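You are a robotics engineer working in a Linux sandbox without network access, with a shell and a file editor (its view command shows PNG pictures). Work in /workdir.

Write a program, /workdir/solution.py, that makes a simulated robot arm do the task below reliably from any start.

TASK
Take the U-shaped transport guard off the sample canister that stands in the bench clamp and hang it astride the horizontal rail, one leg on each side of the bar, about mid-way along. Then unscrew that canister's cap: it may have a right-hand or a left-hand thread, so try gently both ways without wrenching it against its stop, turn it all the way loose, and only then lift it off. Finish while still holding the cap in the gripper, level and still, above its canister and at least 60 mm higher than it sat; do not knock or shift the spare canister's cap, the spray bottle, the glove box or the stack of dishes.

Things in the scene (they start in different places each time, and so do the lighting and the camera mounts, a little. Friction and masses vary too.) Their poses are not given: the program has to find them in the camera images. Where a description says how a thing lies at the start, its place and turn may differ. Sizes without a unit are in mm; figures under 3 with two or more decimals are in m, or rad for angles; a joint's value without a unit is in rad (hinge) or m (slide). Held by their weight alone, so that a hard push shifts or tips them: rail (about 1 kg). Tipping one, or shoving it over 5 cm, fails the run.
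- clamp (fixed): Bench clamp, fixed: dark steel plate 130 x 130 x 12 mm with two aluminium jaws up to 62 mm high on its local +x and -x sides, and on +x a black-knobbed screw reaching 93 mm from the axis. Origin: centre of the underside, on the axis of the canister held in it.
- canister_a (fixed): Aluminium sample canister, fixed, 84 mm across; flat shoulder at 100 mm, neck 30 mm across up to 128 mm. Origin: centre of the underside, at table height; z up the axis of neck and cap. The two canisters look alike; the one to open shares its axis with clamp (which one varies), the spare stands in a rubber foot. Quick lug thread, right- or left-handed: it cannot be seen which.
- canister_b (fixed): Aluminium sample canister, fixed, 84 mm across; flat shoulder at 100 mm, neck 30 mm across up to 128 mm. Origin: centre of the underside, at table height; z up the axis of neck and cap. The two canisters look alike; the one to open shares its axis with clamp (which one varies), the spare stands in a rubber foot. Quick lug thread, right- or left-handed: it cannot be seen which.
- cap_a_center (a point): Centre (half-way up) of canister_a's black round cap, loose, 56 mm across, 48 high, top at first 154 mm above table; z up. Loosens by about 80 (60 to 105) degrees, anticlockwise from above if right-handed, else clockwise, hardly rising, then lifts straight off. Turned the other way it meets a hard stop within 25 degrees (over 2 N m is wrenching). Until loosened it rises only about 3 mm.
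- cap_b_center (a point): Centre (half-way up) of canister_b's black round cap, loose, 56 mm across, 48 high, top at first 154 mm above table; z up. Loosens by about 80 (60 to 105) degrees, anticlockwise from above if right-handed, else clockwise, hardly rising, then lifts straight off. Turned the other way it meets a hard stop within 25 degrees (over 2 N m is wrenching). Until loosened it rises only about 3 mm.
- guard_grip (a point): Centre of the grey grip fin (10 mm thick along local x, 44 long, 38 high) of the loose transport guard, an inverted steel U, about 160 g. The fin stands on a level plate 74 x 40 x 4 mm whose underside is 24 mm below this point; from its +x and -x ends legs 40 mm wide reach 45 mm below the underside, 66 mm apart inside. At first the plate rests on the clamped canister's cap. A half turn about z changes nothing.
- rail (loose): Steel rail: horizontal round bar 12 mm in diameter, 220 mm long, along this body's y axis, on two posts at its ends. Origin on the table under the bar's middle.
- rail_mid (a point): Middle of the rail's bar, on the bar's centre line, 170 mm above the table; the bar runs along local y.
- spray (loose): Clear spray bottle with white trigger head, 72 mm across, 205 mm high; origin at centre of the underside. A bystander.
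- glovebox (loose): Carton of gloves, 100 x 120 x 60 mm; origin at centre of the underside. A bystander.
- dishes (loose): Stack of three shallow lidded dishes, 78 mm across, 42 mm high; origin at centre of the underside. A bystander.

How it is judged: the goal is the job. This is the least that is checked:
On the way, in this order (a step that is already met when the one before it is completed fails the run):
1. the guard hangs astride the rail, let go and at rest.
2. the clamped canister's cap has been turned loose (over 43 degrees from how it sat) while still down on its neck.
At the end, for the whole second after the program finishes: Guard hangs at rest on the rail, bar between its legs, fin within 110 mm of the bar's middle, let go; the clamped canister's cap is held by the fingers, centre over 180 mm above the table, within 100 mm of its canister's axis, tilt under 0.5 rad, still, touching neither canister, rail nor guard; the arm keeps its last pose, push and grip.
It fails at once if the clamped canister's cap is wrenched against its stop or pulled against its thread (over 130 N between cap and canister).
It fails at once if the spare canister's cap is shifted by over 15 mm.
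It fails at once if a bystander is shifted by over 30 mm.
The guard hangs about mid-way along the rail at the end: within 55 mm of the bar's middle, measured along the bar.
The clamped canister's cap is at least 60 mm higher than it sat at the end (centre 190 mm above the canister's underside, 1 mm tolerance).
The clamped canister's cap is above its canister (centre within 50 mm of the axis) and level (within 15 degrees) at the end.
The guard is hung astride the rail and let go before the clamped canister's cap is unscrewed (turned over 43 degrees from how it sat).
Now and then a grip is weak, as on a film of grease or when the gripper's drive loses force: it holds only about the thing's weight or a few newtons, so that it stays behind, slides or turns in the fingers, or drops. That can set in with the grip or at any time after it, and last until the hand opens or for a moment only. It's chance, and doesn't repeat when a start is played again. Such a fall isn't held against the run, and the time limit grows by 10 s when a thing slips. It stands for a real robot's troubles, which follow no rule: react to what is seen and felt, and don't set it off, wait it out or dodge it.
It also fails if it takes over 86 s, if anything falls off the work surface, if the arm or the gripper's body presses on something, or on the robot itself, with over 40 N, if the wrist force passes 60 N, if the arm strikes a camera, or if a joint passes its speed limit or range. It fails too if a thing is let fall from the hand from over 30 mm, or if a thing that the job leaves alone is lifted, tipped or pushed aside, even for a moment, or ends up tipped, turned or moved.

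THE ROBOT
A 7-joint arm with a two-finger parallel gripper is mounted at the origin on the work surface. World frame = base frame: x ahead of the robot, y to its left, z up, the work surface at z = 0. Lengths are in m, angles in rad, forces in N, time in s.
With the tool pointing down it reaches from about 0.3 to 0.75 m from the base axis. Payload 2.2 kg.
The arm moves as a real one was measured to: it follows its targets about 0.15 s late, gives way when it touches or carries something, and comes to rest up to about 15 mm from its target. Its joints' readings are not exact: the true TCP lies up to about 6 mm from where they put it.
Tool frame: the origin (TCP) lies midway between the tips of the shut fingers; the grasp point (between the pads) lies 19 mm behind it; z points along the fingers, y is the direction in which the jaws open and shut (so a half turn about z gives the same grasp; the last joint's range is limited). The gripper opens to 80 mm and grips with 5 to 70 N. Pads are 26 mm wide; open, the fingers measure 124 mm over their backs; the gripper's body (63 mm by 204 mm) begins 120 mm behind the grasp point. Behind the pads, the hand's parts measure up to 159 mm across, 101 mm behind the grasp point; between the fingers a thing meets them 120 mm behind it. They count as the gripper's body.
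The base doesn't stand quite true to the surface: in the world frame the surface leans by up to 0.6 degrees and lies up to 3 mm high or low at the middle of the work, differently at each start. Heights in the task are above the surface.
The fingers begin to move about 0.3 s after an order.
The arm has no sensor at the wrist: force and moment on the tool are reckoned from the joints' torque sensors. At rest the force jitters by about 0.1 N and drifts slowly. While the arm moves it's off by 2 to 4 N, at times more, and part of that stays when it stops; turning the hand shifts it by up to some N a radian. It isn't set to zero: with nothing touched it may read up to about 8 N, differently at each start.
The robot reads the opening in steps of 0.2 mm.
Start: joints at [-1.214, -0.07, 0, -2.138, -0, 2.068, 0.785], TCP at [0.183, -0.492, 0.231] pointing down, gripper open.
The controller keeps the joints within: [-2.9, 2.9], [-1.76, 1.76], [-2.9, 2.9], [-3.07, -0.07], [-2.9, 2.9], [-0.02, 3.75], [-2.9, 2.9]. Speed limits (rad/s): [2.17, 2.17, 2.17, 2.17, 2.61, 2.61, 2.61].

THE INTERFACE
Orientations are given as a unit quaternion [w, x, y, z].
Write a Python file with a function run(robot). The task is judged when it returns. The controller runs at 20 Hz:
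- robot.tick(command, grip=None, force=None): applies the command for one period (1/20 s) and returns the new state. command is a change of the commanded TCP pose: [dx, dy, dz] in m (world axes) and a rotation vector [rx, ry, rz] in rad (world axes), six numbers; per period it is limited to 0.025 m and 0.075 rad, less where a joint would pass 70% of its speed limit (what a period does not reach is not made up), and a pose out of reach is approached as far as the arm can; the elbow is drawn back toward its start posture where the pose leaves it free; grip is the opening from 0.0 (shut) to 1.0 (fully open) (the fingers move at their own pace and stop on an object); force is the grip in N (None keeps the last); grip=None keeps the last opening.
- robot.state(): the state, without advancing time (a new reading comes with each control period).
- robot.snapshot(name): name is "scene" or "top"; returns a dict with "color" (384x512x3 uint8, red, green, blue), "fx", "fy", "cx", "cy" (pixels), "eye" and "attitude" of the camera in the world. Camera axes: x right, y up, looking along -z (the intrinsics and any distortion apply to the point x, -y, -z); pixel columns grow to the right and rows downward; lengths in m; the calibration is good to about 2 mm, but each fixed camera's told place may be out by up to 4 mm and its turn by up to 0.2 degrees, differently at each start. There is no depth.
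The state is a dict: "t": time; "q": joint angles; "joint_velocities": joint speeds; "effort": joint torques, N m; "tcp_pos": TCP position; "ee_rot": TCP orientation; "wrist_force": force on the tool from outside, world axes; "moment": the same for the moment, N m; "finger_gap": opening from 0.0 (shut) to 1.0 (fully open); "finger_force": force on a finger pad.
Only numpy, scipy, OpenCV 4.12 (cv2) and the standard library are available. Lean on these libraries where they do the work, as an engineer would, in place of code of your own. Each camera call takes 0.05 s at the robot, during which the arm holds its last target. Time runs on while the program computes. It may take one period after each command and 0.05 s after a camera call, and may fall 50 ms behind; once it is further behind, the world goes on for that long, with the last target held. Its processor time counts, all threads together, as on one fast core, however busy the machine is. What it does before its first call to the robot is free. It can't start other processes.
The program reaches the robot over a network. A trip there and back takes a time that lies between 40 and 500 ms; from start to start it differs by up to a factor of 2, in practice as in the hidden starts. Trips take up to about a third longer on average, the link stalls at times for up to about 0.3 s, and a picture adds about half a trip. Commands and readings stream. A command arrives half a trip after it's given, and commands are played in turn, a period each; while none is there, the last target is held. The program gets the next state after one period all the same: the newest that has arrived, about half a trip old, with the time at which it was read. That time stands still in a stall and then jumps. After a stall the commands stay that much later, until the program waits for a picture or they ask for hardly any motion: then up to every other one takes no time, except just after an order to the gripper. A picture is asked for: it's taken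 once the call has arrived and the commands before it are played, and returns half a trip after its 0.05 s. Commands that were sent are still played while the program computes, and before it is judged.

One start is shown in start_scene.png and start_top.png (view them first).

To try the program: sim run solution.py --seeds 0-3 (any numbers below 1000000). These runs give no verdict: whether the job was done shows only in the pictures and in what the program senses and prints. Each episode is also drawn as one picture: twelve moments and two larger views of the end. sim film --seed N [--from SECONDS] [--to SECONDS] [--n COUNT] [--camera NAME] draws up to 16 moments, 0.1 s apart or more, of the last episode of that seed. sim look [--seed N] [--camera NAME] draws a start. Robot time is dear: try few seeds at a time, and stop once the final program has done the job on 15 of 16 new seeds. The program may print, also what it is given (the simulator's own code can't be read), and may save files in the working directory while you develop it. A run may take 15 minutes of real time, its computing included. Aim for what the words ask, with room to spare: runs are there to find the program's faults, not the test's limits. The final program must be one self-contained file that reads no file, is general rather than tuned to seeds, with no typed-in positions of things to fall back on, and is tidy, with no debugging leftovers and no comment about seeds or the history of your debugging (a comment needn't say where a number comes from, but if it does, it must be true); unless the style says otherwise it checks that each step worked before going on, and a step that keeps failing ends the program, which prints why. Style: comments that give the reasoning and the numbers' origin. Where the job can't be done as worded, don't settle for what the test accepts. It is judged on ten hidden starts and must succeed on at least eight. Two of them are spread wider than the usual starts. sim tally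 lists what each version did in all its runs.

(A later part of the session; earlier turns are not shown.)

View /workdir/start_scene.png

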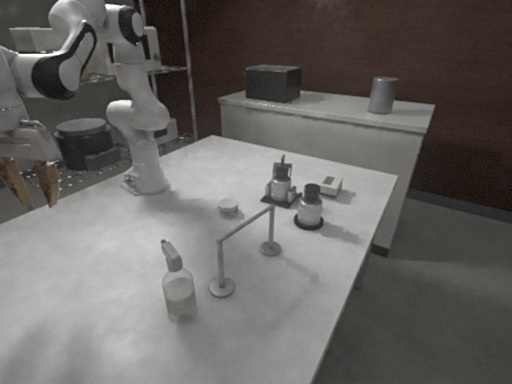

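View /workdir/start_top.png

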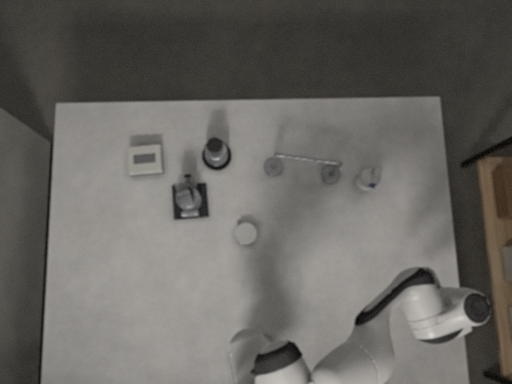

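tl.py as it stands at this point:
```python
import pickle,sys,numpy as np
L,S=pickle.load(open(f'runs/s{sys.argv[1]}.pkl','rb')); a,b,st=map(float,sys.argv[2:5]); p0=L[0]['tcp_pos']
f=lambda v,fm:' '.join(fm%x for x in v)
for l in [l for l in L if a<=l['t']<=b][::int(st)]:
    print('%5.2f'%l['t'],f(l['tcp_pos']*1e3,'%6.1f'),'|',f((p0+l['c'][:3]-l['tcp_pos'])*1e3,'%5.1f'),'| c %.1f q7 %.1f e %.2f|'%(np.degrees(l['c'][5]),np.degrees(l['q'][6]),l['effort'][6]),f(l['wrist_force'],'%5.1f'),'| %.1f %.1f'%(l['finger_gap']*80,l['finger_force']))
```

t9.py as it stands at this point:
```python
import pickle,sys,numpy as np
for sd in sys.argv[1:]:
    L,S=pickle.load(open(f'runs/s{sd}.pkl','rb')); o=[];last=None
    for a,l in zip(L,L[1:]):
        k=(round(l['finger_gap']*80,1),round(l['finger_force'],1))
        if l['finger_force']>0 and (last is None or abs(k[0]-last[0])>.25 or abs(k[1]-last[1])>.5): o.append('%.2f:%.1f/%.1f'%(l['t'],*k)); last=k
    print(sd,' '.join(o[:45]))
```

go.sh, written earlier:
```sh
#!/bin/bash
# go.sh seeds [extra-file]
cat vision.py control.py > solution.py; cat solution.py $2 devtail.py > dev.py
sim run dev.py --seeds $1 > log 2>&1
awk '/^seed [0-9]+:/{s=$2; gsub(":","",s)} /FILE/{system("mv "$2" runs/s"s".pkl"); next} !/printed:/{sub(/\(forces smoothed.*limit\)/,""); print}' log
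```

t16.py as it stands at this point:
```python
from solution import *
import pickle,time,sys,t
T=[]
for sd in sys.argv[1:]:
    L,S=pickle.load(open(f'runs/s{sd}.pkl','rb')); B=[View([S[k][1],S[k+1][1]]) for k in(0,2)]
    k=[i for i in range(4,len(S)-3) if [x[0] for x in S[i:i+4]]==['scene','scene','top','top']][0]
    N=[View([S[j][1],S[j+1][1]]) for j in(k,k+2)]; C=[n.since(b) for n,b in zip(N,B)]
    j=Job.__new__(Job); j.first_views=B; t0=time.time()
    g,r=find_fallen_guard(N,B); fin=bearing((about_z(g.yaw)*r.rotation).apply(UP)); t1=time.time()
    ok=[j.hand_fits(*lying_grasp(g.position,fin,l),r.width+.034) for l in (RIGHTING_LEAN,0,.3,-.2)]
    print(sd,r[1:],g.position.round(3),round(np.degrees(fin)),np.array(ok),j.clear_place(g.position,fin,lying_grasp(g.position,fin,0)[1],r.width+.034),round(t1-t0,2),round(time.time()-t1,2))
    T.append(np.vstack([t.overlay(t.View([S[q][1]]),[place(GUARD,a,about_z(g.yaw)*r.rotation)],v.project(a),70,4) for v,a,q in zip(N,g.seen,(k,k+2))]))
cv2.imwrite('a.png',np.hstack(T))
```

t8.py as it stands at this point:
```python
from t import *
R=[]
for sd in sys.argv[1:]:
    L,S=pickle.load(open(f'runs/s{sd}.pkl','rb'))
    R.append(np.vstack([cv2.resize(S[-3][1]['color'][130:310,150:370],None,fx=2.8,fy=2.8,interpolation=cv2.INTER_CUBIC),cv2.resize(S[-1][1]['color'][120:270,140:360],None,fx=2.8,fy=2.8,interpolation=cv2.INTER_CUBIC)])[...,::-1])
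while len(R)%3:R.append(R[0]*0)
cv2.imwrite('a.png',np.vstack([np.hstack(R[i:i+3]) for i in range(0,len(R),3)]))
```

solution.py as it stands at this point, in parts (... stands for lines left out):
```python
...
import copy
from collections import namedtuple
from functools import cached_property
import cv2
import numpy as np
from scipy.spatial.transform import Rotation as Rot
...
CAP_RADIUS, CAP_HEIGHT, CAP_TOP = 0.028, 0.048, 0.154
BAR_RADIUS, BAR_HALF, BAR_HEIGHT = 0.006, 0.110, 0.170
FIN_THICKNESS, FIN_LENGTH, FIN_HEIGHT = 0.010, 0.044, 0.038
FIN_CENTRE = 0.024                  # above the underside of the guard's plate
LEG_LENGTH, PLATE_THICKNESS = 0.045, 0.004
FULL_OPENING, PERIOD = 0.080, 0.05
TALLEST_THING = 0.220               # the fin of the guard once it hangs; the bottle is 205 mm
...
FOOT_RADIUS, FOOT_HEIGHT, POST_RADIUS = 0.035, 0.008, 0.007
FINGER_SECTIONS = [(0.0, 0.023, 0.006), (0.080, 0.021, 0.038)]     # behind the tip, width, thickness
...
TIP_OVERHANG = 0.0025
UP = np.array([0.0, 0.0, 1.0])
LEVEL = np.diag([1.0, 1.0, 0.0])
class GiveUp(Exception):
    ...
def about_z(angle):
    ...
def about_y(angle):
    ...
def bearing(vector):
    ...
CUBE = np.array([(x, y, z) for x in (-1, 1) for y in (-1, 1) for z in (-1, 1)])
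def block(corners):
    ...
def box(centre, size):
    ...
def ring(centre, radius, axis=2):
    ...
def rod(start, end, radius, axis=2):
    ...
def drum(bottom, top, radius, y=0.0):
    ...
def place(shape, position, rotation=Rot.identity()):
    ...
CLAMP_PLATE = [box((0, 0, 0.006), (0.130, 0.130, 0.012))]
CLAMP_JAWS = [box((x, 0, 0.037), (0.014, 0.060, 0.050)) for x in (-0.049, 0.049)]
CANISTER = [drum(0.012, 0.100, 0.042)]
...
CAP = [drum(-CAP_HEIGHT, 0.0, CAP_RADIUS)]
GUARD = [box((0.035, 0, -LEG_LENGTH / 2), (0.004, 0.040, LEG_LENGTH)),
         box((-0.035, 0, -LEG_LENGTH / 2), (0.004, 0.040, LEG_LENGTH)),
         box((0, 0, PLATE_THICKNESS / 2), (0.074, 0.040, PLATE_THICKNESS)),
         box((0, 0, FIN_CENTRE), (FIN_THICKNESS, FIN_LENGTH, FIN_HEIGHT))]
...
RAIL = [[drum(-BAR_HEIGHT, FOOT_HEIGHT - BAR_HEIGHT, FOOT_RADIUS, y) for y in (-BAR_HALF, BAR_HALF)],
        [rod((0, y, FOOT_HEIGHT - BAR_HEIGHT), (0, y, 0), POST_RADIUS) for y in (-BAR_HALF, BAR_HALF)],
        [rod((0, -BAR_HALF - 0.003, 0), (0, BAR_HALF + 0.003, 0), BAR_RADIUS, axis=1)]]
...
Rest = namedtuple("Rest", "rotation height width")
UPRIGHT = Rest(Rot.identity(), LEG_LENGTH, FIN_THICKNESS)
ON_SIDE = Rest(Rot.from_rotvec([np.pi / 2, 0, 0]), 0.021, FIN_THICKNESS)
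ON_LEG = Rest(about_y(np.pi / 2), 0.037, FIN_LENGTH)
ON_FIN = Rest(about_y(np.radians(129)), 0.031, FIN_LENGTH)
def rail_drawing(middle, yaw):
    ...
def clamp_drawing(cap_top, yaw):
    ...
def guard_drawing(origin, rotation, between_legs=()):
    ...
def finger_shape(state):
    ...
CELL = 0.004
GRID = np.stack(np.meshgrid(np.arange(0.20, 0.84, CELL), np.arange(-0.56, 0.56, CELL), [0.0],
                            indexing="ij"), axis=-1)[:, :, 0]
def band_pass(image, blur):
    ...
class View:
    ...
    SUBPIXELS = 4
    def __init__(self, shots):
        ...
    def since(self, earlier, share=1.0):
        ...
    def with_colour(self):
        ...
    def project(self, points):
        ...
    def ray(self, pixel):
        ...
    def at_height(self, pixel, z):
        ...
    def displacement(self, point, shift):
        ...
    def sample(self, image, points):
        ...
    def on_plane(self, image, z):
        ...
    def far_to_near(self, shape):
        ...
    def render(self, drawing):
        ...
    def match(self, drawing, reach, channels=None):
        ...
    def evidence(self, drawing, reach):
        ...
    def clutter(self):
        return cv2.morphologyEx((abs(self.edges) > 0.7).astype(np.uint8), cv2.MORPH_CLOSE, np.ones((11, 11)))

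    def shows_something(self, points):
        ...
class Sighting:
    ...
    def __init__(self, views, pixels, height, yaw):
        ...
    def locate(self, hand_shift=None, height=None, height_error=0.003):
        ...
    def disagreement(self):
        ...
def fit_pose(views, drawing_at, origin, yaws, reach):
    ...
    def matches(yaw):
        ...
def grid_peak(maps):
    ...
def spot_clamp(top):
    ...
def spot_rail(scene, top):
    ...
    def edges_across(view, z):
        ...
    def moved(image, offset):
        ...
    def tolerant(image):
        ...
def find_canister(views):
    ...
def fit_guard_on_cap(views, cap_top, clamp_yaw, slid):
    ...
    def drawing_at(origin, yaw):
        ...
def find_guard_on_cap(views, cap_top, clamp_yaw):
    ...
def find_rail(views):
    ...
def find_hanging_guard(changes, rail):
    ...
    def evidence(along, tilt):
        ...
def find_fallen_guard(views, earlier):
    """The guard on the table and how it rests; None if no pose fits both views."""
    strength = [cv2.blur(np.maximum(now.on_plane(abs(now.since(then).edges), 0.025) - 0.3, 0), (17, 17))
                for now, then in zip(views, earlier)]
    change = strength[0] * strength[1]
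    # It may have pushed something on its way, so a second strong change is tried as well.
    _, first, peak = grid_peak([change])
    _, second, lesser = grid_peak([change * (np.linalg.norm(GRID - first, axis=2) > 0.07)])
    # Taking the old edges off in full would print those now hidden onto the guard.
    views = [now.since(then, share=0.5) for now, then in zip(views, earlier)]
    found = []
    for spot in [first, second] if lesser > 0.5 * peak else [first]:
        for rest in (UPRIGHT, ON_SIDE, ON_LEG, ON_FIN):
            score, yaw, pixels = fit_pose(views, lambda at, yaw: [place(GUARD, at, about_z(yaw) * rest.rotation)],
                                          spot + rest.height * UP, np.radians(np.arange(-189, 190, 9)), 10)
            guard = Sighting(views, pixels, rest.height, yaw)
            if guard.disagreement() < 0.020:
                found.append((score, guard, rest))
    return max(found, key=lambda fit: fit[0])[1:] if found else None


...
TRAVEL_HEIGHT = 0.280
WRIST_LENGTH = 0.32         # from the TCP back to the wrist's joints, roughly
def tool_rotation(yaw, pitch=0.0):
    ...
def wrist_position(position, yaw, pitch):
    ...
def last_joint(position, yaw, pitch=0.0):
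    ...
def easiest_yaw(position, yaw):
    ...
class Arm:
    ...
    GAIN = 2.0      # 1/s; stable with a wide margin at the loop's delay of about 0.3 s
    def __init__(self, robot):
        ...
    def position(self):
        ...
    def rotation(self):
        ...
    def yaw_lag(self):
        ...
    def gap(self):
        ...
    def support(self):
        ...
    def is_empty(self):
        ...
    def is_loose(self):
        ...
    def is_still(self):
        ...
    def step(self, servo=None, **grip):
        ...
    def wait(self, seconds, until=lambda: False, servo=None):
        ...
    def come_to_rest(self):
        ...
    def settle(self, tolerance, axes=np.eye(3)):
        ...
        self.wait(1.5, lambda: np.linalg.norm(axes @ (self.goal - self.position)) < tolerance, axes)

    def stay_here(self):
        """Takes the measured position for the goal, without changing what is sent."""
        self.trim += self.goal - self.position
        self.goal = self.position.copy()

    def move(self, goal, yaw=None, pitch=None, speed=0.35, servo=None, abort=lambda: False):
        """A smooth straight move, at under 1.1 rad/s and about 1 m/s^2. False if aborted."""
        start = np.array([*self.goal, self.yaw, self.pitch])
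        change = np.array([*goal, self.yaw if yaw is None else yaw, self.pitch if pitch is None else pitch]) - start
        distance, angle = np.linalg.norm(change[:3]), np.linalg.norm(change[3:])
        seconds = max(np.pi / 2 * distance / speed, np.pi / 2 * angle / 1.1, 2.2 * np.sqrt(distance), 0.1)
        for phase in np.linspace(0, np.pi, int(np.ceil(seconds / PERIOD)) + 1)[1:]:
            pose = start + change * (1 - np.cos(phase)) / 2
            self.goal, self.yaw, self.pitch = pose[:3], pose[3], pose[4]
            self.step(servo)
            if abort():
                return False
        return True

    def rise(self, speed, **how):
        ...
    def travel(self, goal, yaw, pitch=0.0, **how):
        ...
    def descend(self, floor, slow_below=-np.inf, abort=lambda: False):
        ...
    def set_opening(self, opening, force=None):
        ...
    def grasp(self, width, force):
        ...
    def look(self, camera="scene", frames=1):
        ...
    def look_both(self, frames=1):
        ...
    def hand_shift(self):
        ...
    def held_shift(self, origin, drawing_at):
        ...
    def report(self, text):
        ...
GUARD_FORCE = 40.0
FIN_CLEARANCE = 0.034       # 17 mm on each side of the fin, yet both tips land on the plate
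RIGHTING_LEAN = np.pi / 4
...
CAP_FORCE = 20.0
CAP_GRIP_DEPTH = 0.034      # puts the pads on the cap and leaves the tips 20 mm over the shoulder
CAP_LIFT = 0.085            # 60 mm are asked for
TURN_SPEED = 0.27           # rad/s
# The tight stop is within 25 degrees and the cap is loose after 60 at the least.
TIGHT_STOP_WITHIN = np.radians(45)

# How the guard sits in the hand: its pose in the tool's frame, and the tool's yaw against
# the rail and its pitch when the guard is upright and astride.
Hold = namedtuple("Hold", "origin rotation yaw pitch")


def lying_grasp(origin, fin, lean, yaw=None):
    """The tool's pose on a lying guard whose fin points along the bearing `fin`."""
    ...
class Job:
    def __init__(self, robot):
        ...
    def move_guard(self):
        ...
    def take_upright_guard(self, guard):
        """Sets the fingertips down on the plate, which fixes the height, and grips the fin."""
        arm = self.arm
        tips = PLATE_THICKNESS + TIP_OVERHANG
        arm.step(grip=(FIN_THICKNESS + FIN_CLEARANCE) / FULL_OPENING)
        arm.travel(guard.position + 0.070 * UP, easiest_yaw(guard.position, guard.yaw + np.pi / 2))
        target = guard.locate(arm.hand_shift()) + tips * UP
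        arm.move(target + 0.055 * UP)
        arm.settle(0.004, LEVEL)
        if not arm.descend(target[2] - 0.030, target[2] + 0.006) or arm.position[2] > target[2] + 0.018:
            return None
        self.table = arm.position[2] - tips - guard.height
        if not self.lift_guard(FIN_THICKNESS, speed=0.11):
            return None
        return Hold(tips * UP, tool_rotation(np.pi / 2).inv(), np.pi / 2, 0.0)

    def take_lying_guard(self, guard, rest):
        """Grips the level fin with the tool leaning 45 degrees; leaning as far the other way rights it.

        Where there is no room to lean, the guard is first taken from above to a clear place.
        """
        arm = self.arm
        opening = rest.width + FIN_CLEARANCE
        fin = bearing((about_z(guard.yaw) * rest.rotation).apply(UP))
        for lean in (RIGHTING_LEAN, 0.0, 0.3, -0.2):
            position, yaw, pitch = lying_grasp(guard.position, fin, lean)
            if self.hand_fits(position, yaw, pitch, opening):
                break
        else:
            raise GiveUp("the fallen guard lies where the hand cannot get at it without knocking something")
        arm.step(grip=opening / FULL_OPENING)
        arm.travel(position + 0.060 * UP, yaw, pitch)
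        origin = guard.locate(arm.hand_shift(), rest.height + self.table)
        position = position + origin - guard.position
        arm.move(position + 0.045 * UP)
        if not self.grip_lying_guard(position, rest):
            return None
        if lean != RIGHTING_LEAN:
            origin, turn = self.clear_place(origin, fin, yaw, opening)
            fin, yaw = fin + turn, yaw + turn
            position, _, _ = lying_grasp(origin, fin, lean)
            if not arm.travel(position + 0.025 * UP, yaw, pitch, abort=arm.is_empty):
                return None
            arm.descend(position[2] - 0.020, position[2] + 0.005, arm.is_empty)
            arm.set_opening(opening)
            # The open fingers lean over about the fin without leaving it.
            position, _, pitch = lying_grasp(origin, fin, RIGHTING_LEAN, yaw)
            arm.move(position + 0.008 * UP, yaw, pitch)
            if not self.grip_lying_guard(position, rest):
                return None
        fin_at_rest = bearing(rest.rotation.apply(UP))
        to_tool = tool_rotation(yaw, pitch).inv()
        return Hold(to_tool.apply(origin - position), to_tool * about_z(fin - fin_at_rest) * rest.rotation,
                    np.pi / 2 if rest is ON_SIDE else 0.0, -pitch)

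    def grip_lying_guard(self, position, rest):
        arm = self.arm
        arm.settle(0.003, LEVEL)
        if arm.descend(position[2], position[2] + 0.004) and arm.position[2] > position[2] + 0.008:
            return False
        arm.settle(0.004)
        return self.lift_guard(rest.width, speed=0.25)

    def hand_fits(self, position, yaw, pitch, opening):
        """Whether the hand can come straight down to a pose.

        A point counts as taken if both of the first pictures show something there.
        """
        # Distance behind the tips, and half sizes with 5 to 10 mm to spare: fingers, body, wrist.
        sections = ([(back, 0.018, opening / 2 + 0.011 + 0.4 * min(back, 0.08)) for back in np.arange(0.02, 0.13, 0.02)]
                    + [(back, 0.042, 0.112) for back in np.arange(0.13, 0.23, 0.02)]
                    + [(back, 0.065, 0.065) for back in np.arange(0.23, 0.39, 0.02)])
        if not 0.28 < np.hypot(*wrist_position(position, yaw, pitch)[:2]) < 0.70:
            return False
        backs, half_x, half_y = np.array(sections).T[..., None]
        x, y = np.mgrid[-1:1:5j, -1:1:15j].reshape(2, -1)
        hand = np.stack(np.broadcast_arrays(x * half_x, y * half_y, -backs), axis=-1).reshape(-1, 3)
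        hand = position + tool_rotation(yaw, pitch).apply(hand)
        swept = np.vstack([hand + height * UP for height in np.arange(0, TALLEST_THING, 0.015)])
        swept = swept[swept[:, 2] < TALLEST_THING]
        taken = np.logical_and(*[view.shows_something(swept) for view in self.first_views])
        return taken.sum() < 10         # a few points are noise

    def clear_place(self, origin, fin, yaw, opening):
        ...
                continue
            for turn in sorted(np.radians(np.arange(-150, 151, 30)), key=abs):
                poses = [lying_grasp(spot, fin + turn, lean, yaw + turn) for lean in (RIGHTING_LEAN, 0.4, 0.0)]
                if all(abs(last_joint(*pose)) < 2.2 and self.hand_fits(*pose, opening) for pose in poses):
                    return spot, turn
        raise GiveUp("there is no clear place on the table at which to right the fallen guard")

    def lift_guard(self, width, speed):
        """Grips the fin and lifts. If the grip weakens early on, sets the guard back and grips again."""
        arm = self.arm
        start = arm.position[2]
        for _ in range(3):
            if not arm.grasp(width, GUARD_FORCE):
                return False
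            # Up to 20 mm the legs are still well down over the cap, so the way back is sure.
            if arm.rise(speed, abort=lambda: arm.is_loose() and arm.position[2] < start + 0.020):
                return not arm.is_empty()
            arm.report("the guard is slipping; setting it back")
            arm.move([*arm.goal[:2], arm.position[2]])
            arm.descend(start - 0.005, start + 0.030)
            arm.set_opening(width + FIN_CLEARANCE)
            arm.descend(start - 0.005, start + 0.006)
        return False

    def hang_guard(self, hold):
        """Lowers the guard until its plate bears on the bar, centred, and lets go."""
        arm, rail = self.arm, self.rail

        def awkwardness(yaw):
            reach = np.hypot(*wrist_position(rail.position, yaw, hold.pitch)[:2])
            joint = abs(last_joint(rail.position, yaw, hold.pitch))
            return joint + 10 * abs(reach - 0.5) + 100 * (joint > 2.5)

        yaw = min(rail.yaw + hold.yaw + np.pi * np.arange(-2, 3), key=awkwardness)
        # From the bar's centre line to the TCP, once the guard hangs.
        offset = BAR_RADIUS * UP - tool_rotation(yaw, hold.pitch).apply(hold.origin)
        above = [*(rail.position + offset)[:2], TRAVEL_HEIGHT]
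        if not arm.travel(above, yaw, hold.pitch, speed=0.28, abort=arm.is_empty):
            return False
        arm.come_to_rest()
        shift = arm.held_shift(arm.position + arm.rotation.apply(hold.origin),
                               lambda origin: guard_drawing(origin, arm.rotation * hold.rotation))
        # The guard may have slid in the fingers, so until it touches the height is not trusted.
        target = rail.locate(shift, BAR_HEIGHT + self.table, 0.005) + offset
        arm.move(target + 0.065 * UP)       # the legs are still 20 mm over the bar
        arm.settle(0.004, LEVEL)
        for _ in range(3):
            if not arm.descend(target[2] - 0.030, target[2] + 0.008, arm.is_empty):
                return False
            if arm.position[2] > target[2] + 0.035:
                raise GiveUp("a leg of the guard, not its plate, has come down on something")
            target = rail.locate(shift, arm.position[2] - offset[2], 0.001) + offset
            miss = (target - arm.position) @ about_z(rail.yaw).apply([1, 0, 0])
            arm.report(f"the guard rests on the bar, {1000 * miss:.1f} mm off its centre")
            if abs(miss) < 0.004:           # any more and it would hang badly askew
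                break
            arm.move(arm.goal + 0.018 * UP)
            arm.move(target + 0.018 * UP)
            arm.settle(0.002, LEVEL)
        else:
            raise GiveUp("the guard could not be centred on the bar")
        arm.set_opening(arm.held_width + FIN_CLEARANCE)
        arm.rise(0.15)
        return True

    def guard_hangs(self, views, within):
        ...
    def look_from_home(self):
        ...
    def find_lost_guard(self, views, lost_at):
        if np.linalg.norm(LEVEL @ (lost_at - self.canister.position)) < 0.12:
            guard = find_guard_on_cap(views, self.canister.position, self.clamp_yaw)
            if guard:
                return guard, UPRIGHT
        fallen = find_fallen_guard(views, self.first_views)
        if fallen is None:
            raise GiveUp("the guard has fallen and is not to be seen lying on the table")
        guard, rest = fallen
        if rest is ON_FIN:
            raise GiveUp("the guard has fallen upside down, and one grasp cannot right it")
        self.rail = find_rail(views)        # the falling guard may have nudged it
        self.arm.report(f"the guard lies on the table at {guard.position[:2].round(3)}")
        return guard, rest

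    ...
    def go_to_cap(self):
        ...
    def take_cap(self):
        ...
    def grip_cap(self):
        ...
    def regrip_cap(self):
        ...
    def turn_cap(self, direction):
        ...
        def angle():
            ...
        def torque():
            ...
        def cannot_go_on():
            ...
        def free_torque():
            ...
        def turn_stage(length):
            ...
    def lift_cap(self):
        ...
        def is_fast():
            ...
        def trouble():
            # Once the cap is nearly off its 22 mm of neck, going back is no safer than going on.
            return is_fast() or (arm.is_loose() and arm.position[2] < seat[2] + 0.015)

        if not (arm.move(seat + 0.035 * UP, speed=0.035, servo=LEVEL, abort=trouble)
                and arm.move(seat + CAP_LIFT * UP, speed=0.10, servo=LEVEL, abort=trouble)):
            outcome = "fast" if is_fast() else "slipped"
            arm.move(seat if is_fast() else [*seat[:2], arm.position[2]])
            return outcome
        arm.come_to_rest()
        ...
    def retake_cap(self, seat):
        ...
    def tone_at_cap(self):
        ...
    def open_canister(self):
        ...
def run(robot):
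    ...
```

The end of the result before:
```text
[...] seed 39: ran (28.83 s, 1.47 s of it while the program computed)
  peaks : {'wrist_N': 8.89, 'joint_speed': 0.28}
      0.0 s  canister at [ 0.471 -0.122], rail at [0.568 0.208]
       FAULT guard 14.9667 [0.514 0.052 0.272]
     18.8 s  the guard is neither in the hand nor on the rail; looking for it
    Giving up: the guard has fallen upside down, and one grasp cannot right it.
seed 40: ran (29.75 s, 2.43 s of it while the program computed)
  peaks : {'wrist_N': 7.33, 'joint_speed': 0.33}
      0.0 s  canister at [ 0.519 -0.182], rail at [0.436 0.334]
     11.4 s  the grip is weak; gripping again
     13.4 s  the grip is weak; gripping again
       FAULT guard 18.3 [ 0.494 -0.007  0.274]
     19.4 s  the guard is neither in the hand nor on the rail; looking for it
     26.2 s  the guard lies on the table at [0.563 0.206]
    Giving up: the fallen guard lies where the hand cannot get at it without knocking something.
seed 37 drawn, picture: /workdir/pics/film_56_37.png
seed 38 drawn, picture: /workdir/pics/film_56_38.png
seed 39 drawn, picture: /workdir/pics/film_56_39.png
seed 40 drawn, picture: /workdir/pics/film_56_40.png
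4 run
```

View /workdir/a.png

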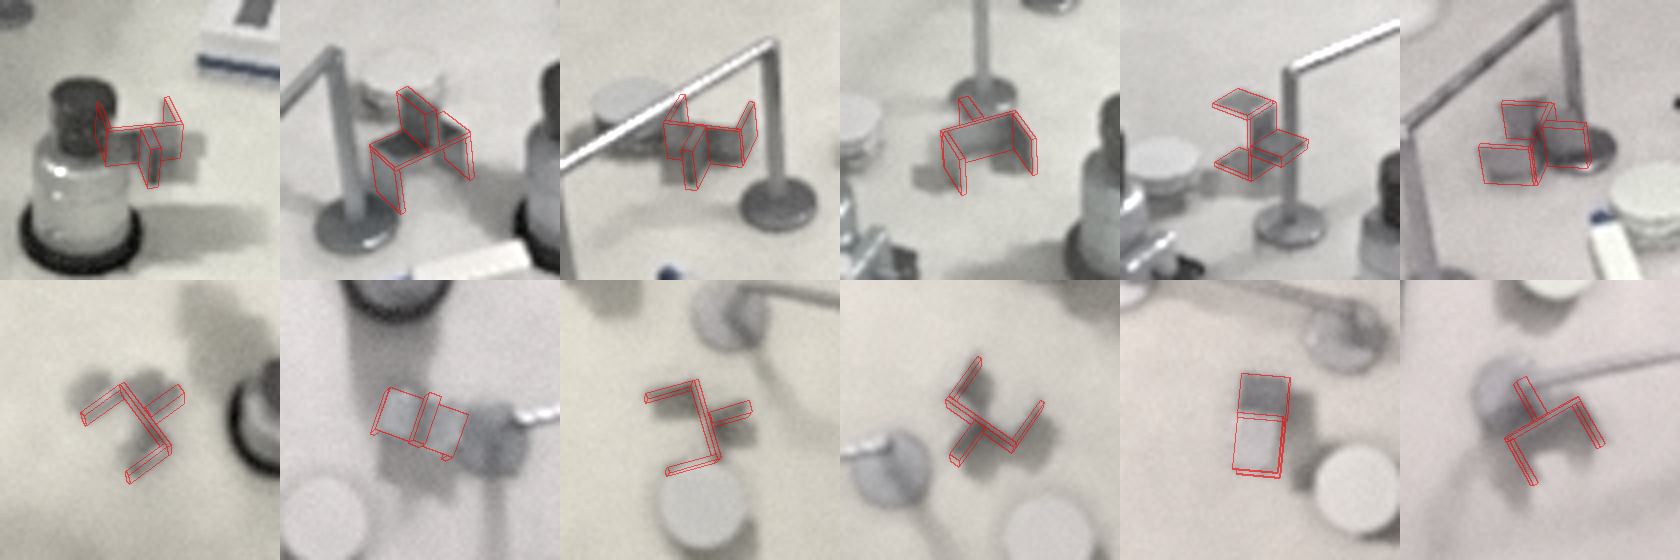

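```bash
cd /workdir; python3 tl.py 38 11.5 19.6 2 | cut -c1-50,75-; python3 t9.py 40 | cut -c1-1500;  OPENBLAS_NUM_THREADS=1 python3 t16.py 37 39 40
```

View /workdir/pics/film_56_37.png

View /workdir/a.png

```text
11.54  433.5  104.4  158.9 |   3.3  -0.8  -6.2 | c  1.2   0.8   9.6 | 44.0 4.7
11.63  433.5  104.4  159.0 |   3.3  -0.8  -6.3 | c  1.4   0.8   8.4 | 44.0 4.2
11.74  433.5  104.4  159.0 |   3.2  -0.9  -6.3 | c  1.3   0.9   8.4 | 44.0 4.2
11.84  433.5  104.4  159.0 |   3.2  -0.9  -6.3 | c  1.3   0.8   8.2 | 44.0 4.2
11.94  433.5  104.4  159.0 |   3.2  -0.8  -6.3 | c  1.3   0.9   8.1 | 44.0 4.1
12.04  434.7  104.3  159.3 |   2.0  -0.8  -6.6 | c  4.2   1.2   2.6 | 38.5 1.6
12.14  435.1  104.5  159.2 |   1.6  -0.9  -6.5 | c  3.6   1.0   3.9 | 29.2 2.3
12.24  434.7  104.7  158.7 |   2.1  -1.1  -6.0 | c  3.2   1.6   3.7 | 19.3 2.3
12.33  434.7  105.0  158.7 |   2.1  -1.4  -6.0 | c  1.1   1.9   4.2 | 10.1 3.7
12.43  434.6  105.0  158.7 |   2.2  -1.5  -6.0 | c  3.2   2.1   3.4 | 9.7 4.6
12.54  434.6  105.1  158.7 |   2.2  -1.5  -6.0 | c  3.1   1.7   3.5 | 9.9 3.4
12.64  434.6  105.1  158.7 |   2.2  -1.5  -6.0 | c  3.2   1.7   3.4 | 9.9 3.2
12.73  434.6  105.1  158.7 |   2.2  -1.5  -6.0 | c  3.2   1.6   3.4 | 9.9 3.1
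12.84  434.6  105.1  158.7 |   2.2  -1.5  -6.0 | c  3.2   1.7   3.4 | 9.9 3.0
12.94  434.6  105.1  158.7 |   2.2  -1.5  -6.0 | c  3.2   1.6   3.3 | 9.9 3.0
13.03  434.6  105.1  158.7 |   2.2  -1.5  -6.0 | c  3.2   1.7   3.4 | 9.9 3.0
13.14  434.6  105.1  158.7 |   2.2  -1.5  -6.0 | c  3.4   1.6   3.5 | 11.6 2.4
13.23  434.6  105.1  158.7 |   2.2  -1.5  -6.0 | c  3.4   1.8   3.4 | 19.1 2.4
13.33  434.6  105.1  158.7 |   2.2  -1.6  -6.0 | c  3.3   1.7   3.7 | 27.8 2.4
13.43  434.6  105.2  158.7 |   2.2  -1.6  -6.0 | c  3.2   1.7   3.5 | 29.6 2.4
13.54  434.6  105.2  158.7 |   2.2  -1.6  -6.0 | c  3.3   1.9   3.5 | 30.0 2.3
13.64  434.6  105.2  158.7 |   2.2  -1.6  -6.0 | c  3.3   1.9   3.4 | 30.0 2.3
13.74  434.6  105.2  158.7 |   2.2  -1.6  -6.0 | c  3.2   1.8   3.5 | 30.0 2.3
13.84  434.6  105.2  158.7 |   2.2  -1.6  -6.0 | c  3.2   1.9   3.5 | 30.0 2.3
13.93  434.6  105.2  158.7 |   2.2  -1.6  -6.0 | c  3.3   1.8   3.4 | 30.0 2.3
14.04  434.6  105.2  158.7 |   2.1  -1.6  -6.0 | c  3.3   1.8   3.5 | 30.0 2.3
14.14  434.6  105.2  158.7 |   2.1  -1.6  -6.0 | c  3.9   1.9   3.2 | 24.5 2.3
14.22  434.8  105.1  158.8 |   1.9  -1.5  -6.1 | c  3.7   1.9   2.9 | 16.8 2.1
14.33  434.8  105.1  158.8 |   2.0  -1.5  -6.1 | c  2.6   1.7   4.0 | 8.1 39.9
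14.44  434.8  105.1  158.8 |   1.9  -1.5  -6.1 | c  2.5   1.8   4.0 | 8.1 39.9
14.53  434.8  105.1  158.8 |   1.9  -1.6  -5.8 | c  2.5   1.8   4.0 | 8.1 39.9
14.63  434.8  105.1  158.8 |   1.5  -1.7  -3.9 | c  2.5   1.7   3.9 | 8.1 39.9
14.73  434.8  105.1  158.8 |   1.3  -1.9  -0.1 | c  2.5   1.7   3.9 | 8.1 39.9
14.84  434.8  105.1  158.8 |   1.0  -2.0   5.5 | c  2.6   1.7   3.8 | 8.1 39.9
14.94  434.9  105.1  158.9 |   0.7  -2.1  12.5 | c  3.5   1.9  -0.4 | 8.1 39.8
15.03  435.2  105.2  159.3 |   0.1  -2.3  20.6 | c  3.7   1.7  -3.7 | 8.1 39.8
15.13  437.8  105.8  162.5 |  -2.9  -3.1  26.9 | c  3.5   2.9  -4.1 | 8.1 39.8
15.24  440.1  106.4  170.6 |  -6.3  -4.0  29.1 | c  2.6   4.2  -3.6 | 8.3 30.3
15.33  440.0  106.5  180.0 |  -6.9  -4.3  24.0 | c  2.6   4.1  -2.5 | 9.3 10.1
15.43  439.7  106.4  191.9 |  -6.5  -4.2   4.2 | c  3.6   3.0  -2.4 | 7.7 9.9
15.53  439.1  106.0  201.4 |  -5.9  -3.8 -17.3 | c  5.3   2.4   0.8 | 1.6 0.0
15.64  437.0  105.4  200.5 |  -3.9  -3.2 -27.1 | c  5.1   2.1   0.7 | 0.4 0.0
15.74  431.7  104.0  191.7 |   1.4  -1.9 -22.5 | c  4.2   2.9   1.2 | 0.4 0.0
15.84  428.0  103.3  180.3 |   5.7  -1.0 -12.8 | c  1.6   1.1   2.5 | 0.4 0.8
15.94  428.0  103.5  174.0 |   6.9  -1.0  -8.4 | c -1.9   1.4  15.3 | 0.4 5.7
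16.03  428.4  104.1  174.9 |   6.4  -1.6  -4.2 | c -2.4   0.9  10.4 | 0.4 4.1
16.12  428.4  104.3  174.8 |   6.5  -1.7  -4.2 | c -2.5   0.9  10.0 | 0.4 4.1
16.24  428.5  104.2  175.1 |   6.4  -1.6  -4.4 | c -2.9   1.0   8.8 | 0.4 3.8
16.33  428.5  104.2  175.1 |   6.4  -1.6  -4.5 | c -2.9   1.0   8.7 | 0.4 3.8
16.44  428.5  104.2  175.1 |   6.4  -1.7  -4.5 | c -2.9   1.0   8.8 | 0.4 3.7
16.53  428.5  104.2  175.1 |   6.4  -1.7  -4.4 | c -2.9   0.9   8.8 | 0.4 3.7
16.63  428.5  104.3  175.2 |   6.4  -1.8  -4.6 | c -6.0   0.9  12.4 | 4.5 6.0
16.73  428.9  104.8  176.6 |   6.0  -2.3  -6.0 | c -4.3   0.9  12.8 | 12.8 5.6
16.83  429.5  104.7  178.3 |   5.3  -2.1  -7.7 | c -0.7   2.0  10.2 | 23.5 3.5
16.93  430.1  104.4  178.5 |   4.8  -1.8  -7.9 | c -4.8   2.1  11.6 | 33.2 6.0
17.02  428.6  105.3  178.2 |   6.3  -2.8  -7.6 | c -9.3   2.1  15.5 | 41.6 8.6
17.05  428.2  105.6  178.2 |   6.7  -3.1  -7.6 | c -8.6   1.9  14.7 | 42.4 8.1
17.05  428.2  105.6  178.2 |   6.7  -3.1  -7.6 | c -8.6   1.9  14.7 | 42.4 8.1
17.34  427.5  105.7  178.3 |   7.4  -3.2  -7.7 | c -7.6   1.9  14.1 | 43.8 7.8
17.43  427.5  105.8  178.3 |   7.4  -3.2  -7.7 | c -7.5   1.9  14.1 | 43.8 7.8
17.54  427.4  105.8  178.3 |   7.5  -3.4  -9.8 | c -7.5   1.9  14.1 | 43.8 7.8
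17.64  427.5  105.8  178.3 |   7.7  -3.7 -13.4 | c -7.5   1.9  14.1 | 43.8 7.8
17.68  427.4  105.7  178.3 |   7.9  -4.0 -16.1 | c -7.5   1.9  14.2 | 43.8 7.8
17.68  427.4  105.7  178.3 |   7.9  -4.0 -16.1 | c -7.5   1.9  14.2 | 43.8 7.8
17.93  427.1  105.3  177.9 |   8.2  -3.6 -15.7 | c -6.4   2.9  17.8 | 43.8 8.1
18.03  427.1  105.3  177.9 |   8.5  -3.8 -17.7 | c -6.3   2.9  18.0 | 43.8 8.1
18.14  427.1  105.2  177.8 |   8.7  -3.8 -13.6 | c -6.3   2.8  18.4 | 43.8 8.2
18.23  427.0  105.2  177.8 |   8.7  -3.8 -13.5 | c -5.9   3.0  19.3 | 44.0 8.2
18.29  427.0  105.1  177.7 |   8.7  -3.7 -13.4 | c -6.5   3.3  20.5 | 44.0 8.6
18.44  427.2  105.1  177.9 |   8.6  -3.7 -13.7 | c -6.7   3.3  17.4 | 43.8 8.0
18.54  427.2  105.1  177.9 |   8.6  -3.7 -13.7 | c -6.7   3.4  17.5 | 43.8 8.1
18.64  427.2  105.1  177.9 |   8.6  -3.7 -13.7 | c -6.7   3.4  17.5 | 43.8 8.1
18.74  427.1  105.1  177.9 |   8.6  -3.7 -13.7 | c -6.7   3.4  17.5 | 43.8 8.1
18.83  427.6  105.1  178.1 |   8.2  -3.7 -13.8 | c -2.9   2.9  14.6 | 41.8 5.4
18.94  430.7  104.7  177.7 |   5.1  -3.3 -13.5 | c  0.5   3.5   9.8 | 32.4 2.5
19.02  428.7  103.8  174.1 |   7.0  -2.4  -9.8 | c -7.6   4.5  15.8 | 24.3 6.3
19.14  423.0  104.9  172.4 |  12.7  -3.5  -8.1 | c-11.7   4.5  17.4 | 13.0 8.7
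19.24  419.6  105.5  172.7 |  16.2  -4.1  -8.4 | c-12.3   4.6  18.4 | 3.4 19.1
19.33  420.7  105.4  172.8 |  15.1  -4.0  -8.5 | c  3.5   3.4   2.0 | 0.6 0.0
19.43  426.7  104.3  170.1 |   9.1  -2.9  -5.8 | c  0.0   2.7   7.2 | 0.4 3.5
19.54  428.0  104.0  169.9 |   7.7  -2.5  -5.6 | c -2.7   3.1   8.8 | 0.4 4.7
40 9.90:44.0/0.9 9.95:44.0/1.7 10.10:44.0/2.3 10.19:44.0/3.2 10.79:43.6/3.0 10.85:39.9/2.9 10.89:36.5/2.7 10.94:31.6/2.6 11.00:25.9/1.2 11.03:22.7/1.2 11.10:16.0/1.5 11.14:12.0/1.0 11.20:9.1/17.3 11.25:9.5/9.8 11.30:9.5/9.1 11.79:9.9/2.0 11.85:13.6/0.9 11.90:18.0/0.9 11.95:22.7/0.9 12.00:27.2/0.9 12.05:29.0/0.8 12.10:29.6/0.8 12.20:30.0/0.8 12.75:29.2/0.8 12.80:25.9/1.1 12.85:21.7/1.6 12.90:16.8/1.6 12.94:12.8/1.6 13.00:8.1/40.1 13.15:8.7/23.9 13.20:9.3/12.9 13.24:9.5/11.8 13.74:8.1/40.3 13.84:8.7/26.6 13.89:11.6/1.5 13.95:16.4/1.3 14.00:21.3/1.2 14.05:26.2/1.1 14.09:28.4/1.1 14.15:29.6/1.1 14.24:30.0/1.1 14.85:25.9/1.2 14.90:21.7/1.7 14.95:16.8/1.6 15.00:12.0/1.6
37 (0.045, 0.01) [0.542 0.041 0.044] 0 [False False False False] (array([ 0.56      , -0.16      ,  0.04375922]), np.float64(2.6179938779914944)) 1.15 0.02
39 (0.031, 0.044) [0.486 0.104 0.029] -25 [False False False False] (array([0.4       , 0.16      , 0.02898133]), np.float64(2.0943951023931953)) 0.54 0.01
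40 (0.021, 0.01) [0.563 0.206 0.021] 69 [False False False False] (array([5.60000000e-01, 4.44089210e-16, 2.12770642e-02]), np.float64(0.5235987755982988)) 0.6 0.05
```

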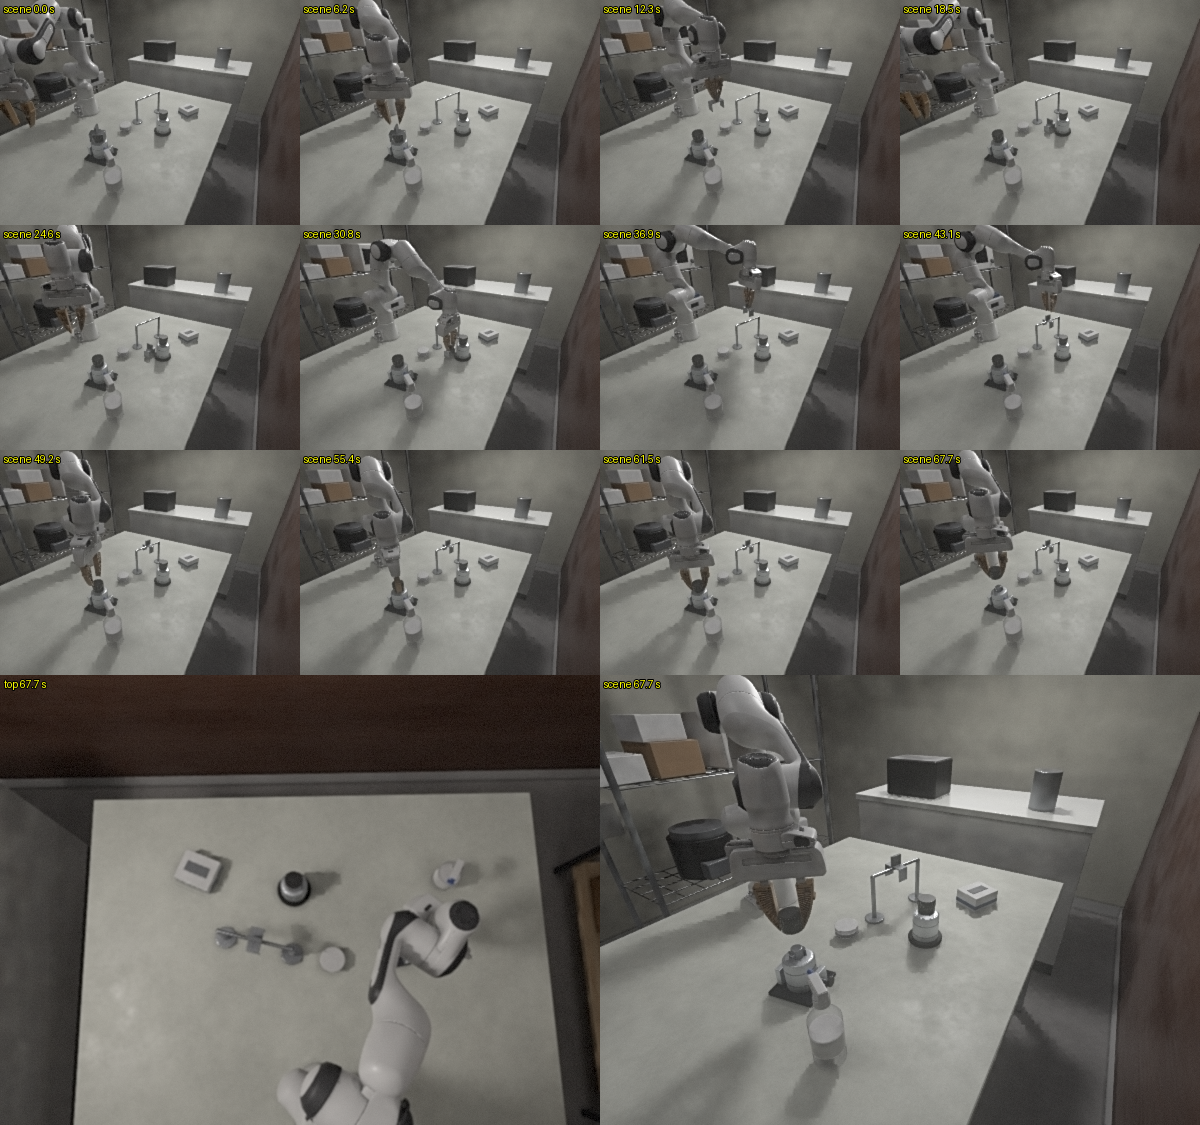

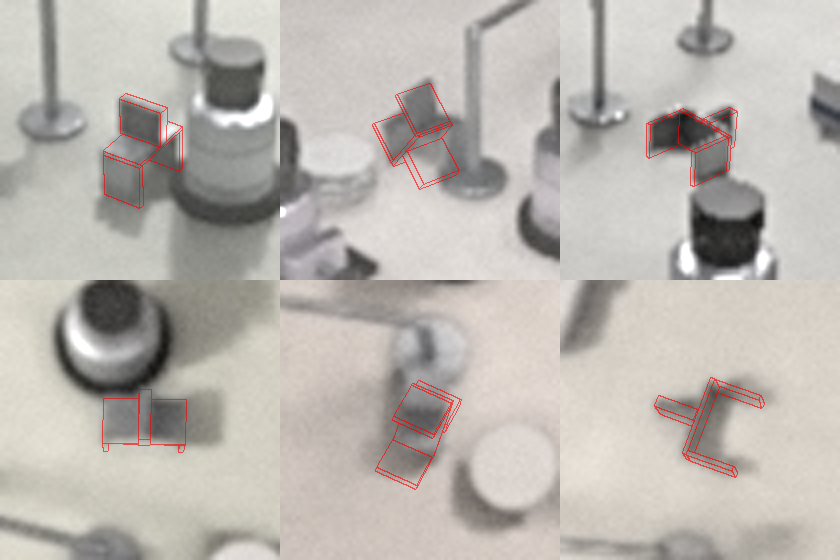

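```bash
cd /workdir; python3 - <<'E'
s=open('/workdir/solution.py').read()
def rep(a,b):
    global s
    assert a in s,a
    s=s.replace(a,b)
a=s.index("    def lift_guard("); b=s.index("    def hang_guard(")
s=s[:a]+'''    def lift_guard(self, width):
        """Grips the fin and lifts. If the grip weakens early on, the guard is taken again."""
        arm = self.arm
        start = arm.position[2]

        def slipping():
            # Up to 25 mm the legs are still well down over the cap, so the way back is sure.
            return arm.is_loose() and arm.position[2] < start + 0.025

        for _ in range(3):
            if not arm.grasp(width, GUARD_FORCE):
                return False
            # Gently until the legs are clear, as they may rub on the cap.
            if arm.move(arm.goal + 0.055 * UP, speed=0.06, servo=LEVEL, abort=slipping):
                arm.rise(0.25)
                return not arm.is_empty()
            arm.report("the guard is slipping; taking it again")
            arm.halt()
            if arm.is_empty():      # the shut tips are on the fin's top edge, or just above it
                arm.move([*arm.goal[:2], start + 0.050], servo=LEVEL)
            else:
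                arm.descend(start - 0.005, start + 0.030, arm.is_empty)
            arm.set_opening(width + FIN_CLEARANCE)
            arm.descend(start - 0.005, start + 0.006)
            if arm.position[2] > start + 0.012:
                return False
        return False

'''+s[b:]
rep(", speed=0.11):","):"); rep("rest.width, speed=0.25)","rest.width)")
rep('''    def move(self, goal''','''    def halt(self):
        """Stops a vertical move where the hand is, rather than at the target that runs ahead of it."""
        self.goal[2] = self.position[2]
        self.come_to_rest()
        self.trim[2] += self.goal[2] - self.position[2]
        self.goal[2] = self.position[2]

    def move(self, goal''')
rep('''            outcome = "fast" if is_fast() else "slipped"
            arm.move(seat if is_fast() else [*seat[:2], arm.position[2]])
            return outcome
''','''            if is_fast():
                arm.move(seat)
                return "fast"
            arm.halt()
            return "slipped"
''')
rep("    change = strength[0] * strength[1]\n","    change = strength[0] * strength[1] * (GRID[..., 0] > 0.28)      # nearer, the arm itself shows\n")
rep('''        self.rail = find_rail(views) ''','''        if rest is UPRIGHT and not self.hand_fits(guard.position, guard.yaw + np.pi / 2, 0.0, rest.width + FIN_CLEARANCE):
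            raise GiveUp(NO_ROOM)
        self.rail = find_rail(views) ''')
rep('raise GiveUp("the fallen guard lies where the hand cannot get at it without knocking something")','raise GiveUp(NO_ROOM)')
rep("# How the guard sits",'NO_ROOM = "the fallen guard lies where the hand cannot get at it without knocking something"\n\n# How the guard sits')
rep("(RIGHTING_LEAN, 0.0, 0.3, -0.2)","(RIGHTING_LEAN, 0.0, 0.25, -0.2, 0.5)")
open('/workdir/solution.py','w').write(s)
E
cat >> t16.py <<'E'
    
E
sed -i 's/^    print(sd,r\[1:\]/    if r is UPRIGHT: ok=[j.hand_fits(g.position,g.yaw+np.pi\/2,0,.044)]\n    print(sd,r[1:]/; s/(RIGHTING_LEAN,0,.3,-.2)/(RIGHTING_LEAN,0,.25,-.2,.5)/' t16.py; OPENBLAS_NUM_THREADS=1 python3 t16.py 36 37 40 20 21
cat > lay.py <<'E'

def run(robot):
    job=Job(robot); arm=job.arm; g=copy.copy(job.canister)
    global FIN_THICKNESS
    if LEG: g.yaw+=np.pi/2; FIN_THICKNESS=.044
    if LEG:
        arm.step(grip=1.); arm.travel(g.position+.07*UP,easiest_yaw(g.position,g.yaw+np.pi/2)); t=g.locate(arm.hand_shift())+.016*UP
        arm.move(t+.04*UP); arm.settle(.002); arm.descend(t[2]); job.lift_guard(.044)
    else: job.take_upright_guard(g)
    FIN_THICKNESS=.01
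    o,turn=job.clear_place(np.array([.4,0,.04]),0.,0.,.08)
    p,y,pi=lying_grasp(o,turn,1.1); arm.travel(p+.035*UP,y,pi); arm.come_to_rest()
    lost=arm.position; views=job.look_from_home(); print('T0',arm.state['t'])
    guard,rest=job.find_lost_guard(views,lost+1); print(rest[1:])
    if MOVE:
        hf=job.hand_fits; n=[0]
        def f(*a): n[0]+=1; return n[0]>1 and hf(*a)
        job.hand_fits=f
    hold=job.take_lying_guard(guard,rest); arm.report('hold %s'%(hold is not None))
    if hold and job.hang_guard(hold):
        job.go_to_cap(); print(job.guard_hangs(arm.look_both(),.11))
E
(echo "LEG=0;MOVE=1"; cat lay.py) > l1.py; (echo "LEG=1;MOVE=0"; cat lay.py) > l2.py; ./go.sh 41 l1.py; ./go.sh 42 l2.py
```

```text
36 (0.045, 0.01) [ 0.45  -0.141  0.046] 0 [False] (array([ 0.36      , -0.32      ,  0.04599885]), np.float64(-1.5707963267948966)) 1.0 0.05
37 (0.045, 0.01) [0.542 0.041 0.044] 0 [False] (array([ 0.56      , -0.16      ,  0.04375922]), np.float64(2.6179938779914944)) 1.93 0.05
40 (0.021, 0.01) [0.563 0.206 0.021] 69 [False False False False False] (array([5.60000000e-01, 4.44089210e-16, 2.12770642e-02]), np.float64(0.5235987755982988)) 0.54 0.05
20 (0.021, 0.01) [0.674 0.111 0.021] -53 [False False False False False] (array([0.28      , 0.32      , 0.02115983]), np.float64(-2.0943951023931953)) 1.12 0.1
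21 (0.021, 0.01) [ 0.472 -0.053  0.022] -75 [False False False False False] (array([4.80000000e-01, 4.44089210e-16, 2.19816464e-02]), np.float64(-2.6179938779914944)) 0.59 0.01
seed 41: ran (69.86 s, 1.62 s of it while the program computed)
  peaks : {'wrist_N': 7.82, 'joint_speed': 0.48}
      0.0 s  canister at [0.493 0.334], rail at [ 0.598 -0.261]
    T0 26.675
     26.7 s  the guard lies on the table at [ 0.387 -0.135]
    (0.021, 0.01)
     51.9 s  hold True
     58.6 s  the guard rests on the bar, 4.0 mm off its centre
     60.9 s  the guard rests on the bar, -0.9 mm off its centre
     67.8 s  the guard hangs still, 10 mm from the bar's middle
    True
seed 41 drawn, picture: /workdir/pics/film_57_41.png
1 run
seed 42: stopped at 24.67 s: the program stopped with an error, or used up its computing time (24.67 s, 0.6 s of it while the program computed)
  peaks : {'wrist_N': 3.39, 'joint_speed': 0.49}
    Traceback (most recent call last):
      File "/workdir/dev.py", line 1178, in run
        try: _run(spy)
             ~~~~^^^^^
      File "/workdir/dev.py", line 1158, in run
        guard,rest=job.find_lost_guard(views,lost+1); print(rest[1:])
                   ~~~~~~~~~~~~~~~~~~~^^^^^^^^^^^^^^
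      File "/workdir/dev.py", line 936, in find_lost_guard
        raise GiveUp("the guard has fallen upside down, and one grasp cannot right it")
    program.GiveUp: the guard has fallen upside down, and one grasp cannot right it
      0.0 s  canister at [0.466 0.076], rail at [ 0.393 -0.268]
    T0 23.95
seed 42 drawn, picture: /workdir/pics/film_58_42.png
1 run
```

```bash
cd /workdir; wc -l solution.py; python3 - <<'E'
s=open('/workdir/solution.py').read()
def rep(a,b):
    global s
    assert a in s,a
    s=s.replace(a,b)
rep('''        return cv2.morphologyEx((abs(self.edges) > 0.7).astype(np.uint8), cv2.MORPH_CLOSE, np.ones((11, 11)))''','''        """Edges, filled in, less the 2 pixels by which the band-pass spreads them."""
        filled = cv2.morphologyEx((abs(self.edges) > 0.7).astype(np.uint8), cv2.MORPH_CLOSE, np.ones((11, 11)))
        return cv2.erode(filled, cv2.getStructuringElement(cv2.MORPH_CROSS, (3, 3)), iterations=2)''')
open('/workdir/solution.py','w').write(s)
E
cat > t18.py <<'E'
import pickle,sys
src=open('solution.py').read().replace("        return taken.sum() < 10 ","        HIT.append(swept[taken]); return taken.sum() < 10 "); HIT=[]; exec(src)
T=[]
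for sd in sys.argv[1:]:
    L,S=pickle.load(open(f'runs/s{sd}.pkl','rb')); B=[View([S[k][1],S[k+1][1]]) for k in(0,2)]
    k=[i for i in range(4,len(S)-3) if [x[0] for x in S[i:i+4]]==['scene','scene','top','top']][0]
    N=[View([S[j][1],S[j+1][1]]) for j in(k,k+2)]; j=Job.__new__(Job); j.first_views=B; HIT.clear()
    g,r=find_fallen_guard(N,B); fin=bearing((about_z(g.yaw)*r.rotation).apply(UP))
    if r is UPRIGHT: j.hand_fits(g.position,g.yaw+np.pi/2,0,.044)
    else: [j.hand_fits(*lying_grasp(g.position,fin,l),r.width+.034) for l in (0,.25,-.2,.5)]
    print(sd,r[1:],[len(h) for h in HIT]); h=min(HIT,key=len); ims=[]
    for v,b in zip(N,B):
        im=(v.colour*1.3).clip(0,255); im[b.clutter>0,2]+=35; c=v.project(g.position+.05*UP).round(); im=cv2.resize(cv2.getRectSubPix(im,(100,100),tuple(c)),(300,300),interpolation=cv2.INTER_CUBIC).clip(0,255).astype(np.uint8)[...,::-1].copy()
        for p in v.project(h): cv2.circle(im,tuple(((p-c)*3+150).astype(int)),1,(0,0,255),-1)
        ims.append(im)
    T.append(np.vstack(ims))
cv2.imwrite('a.png',np.hstack(T))
E
OPENBLAS_NUM_THREADS=1 python3 t18.py 36 37 40 20 21 42
```

View /workdir/a.png

```text
1143 solution.py
36 (0.045, 0.01) [313]
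37 (0.045, 0.01) [95]
40 (0.021, 0.01) [0, 66, 0]
20 (0.021, 0.01) [13, 4]
21 (0.021, 0.01) [115, 223, 49, 184]
42 (0.031, 0.044) [0, 0, 0, 0]
```

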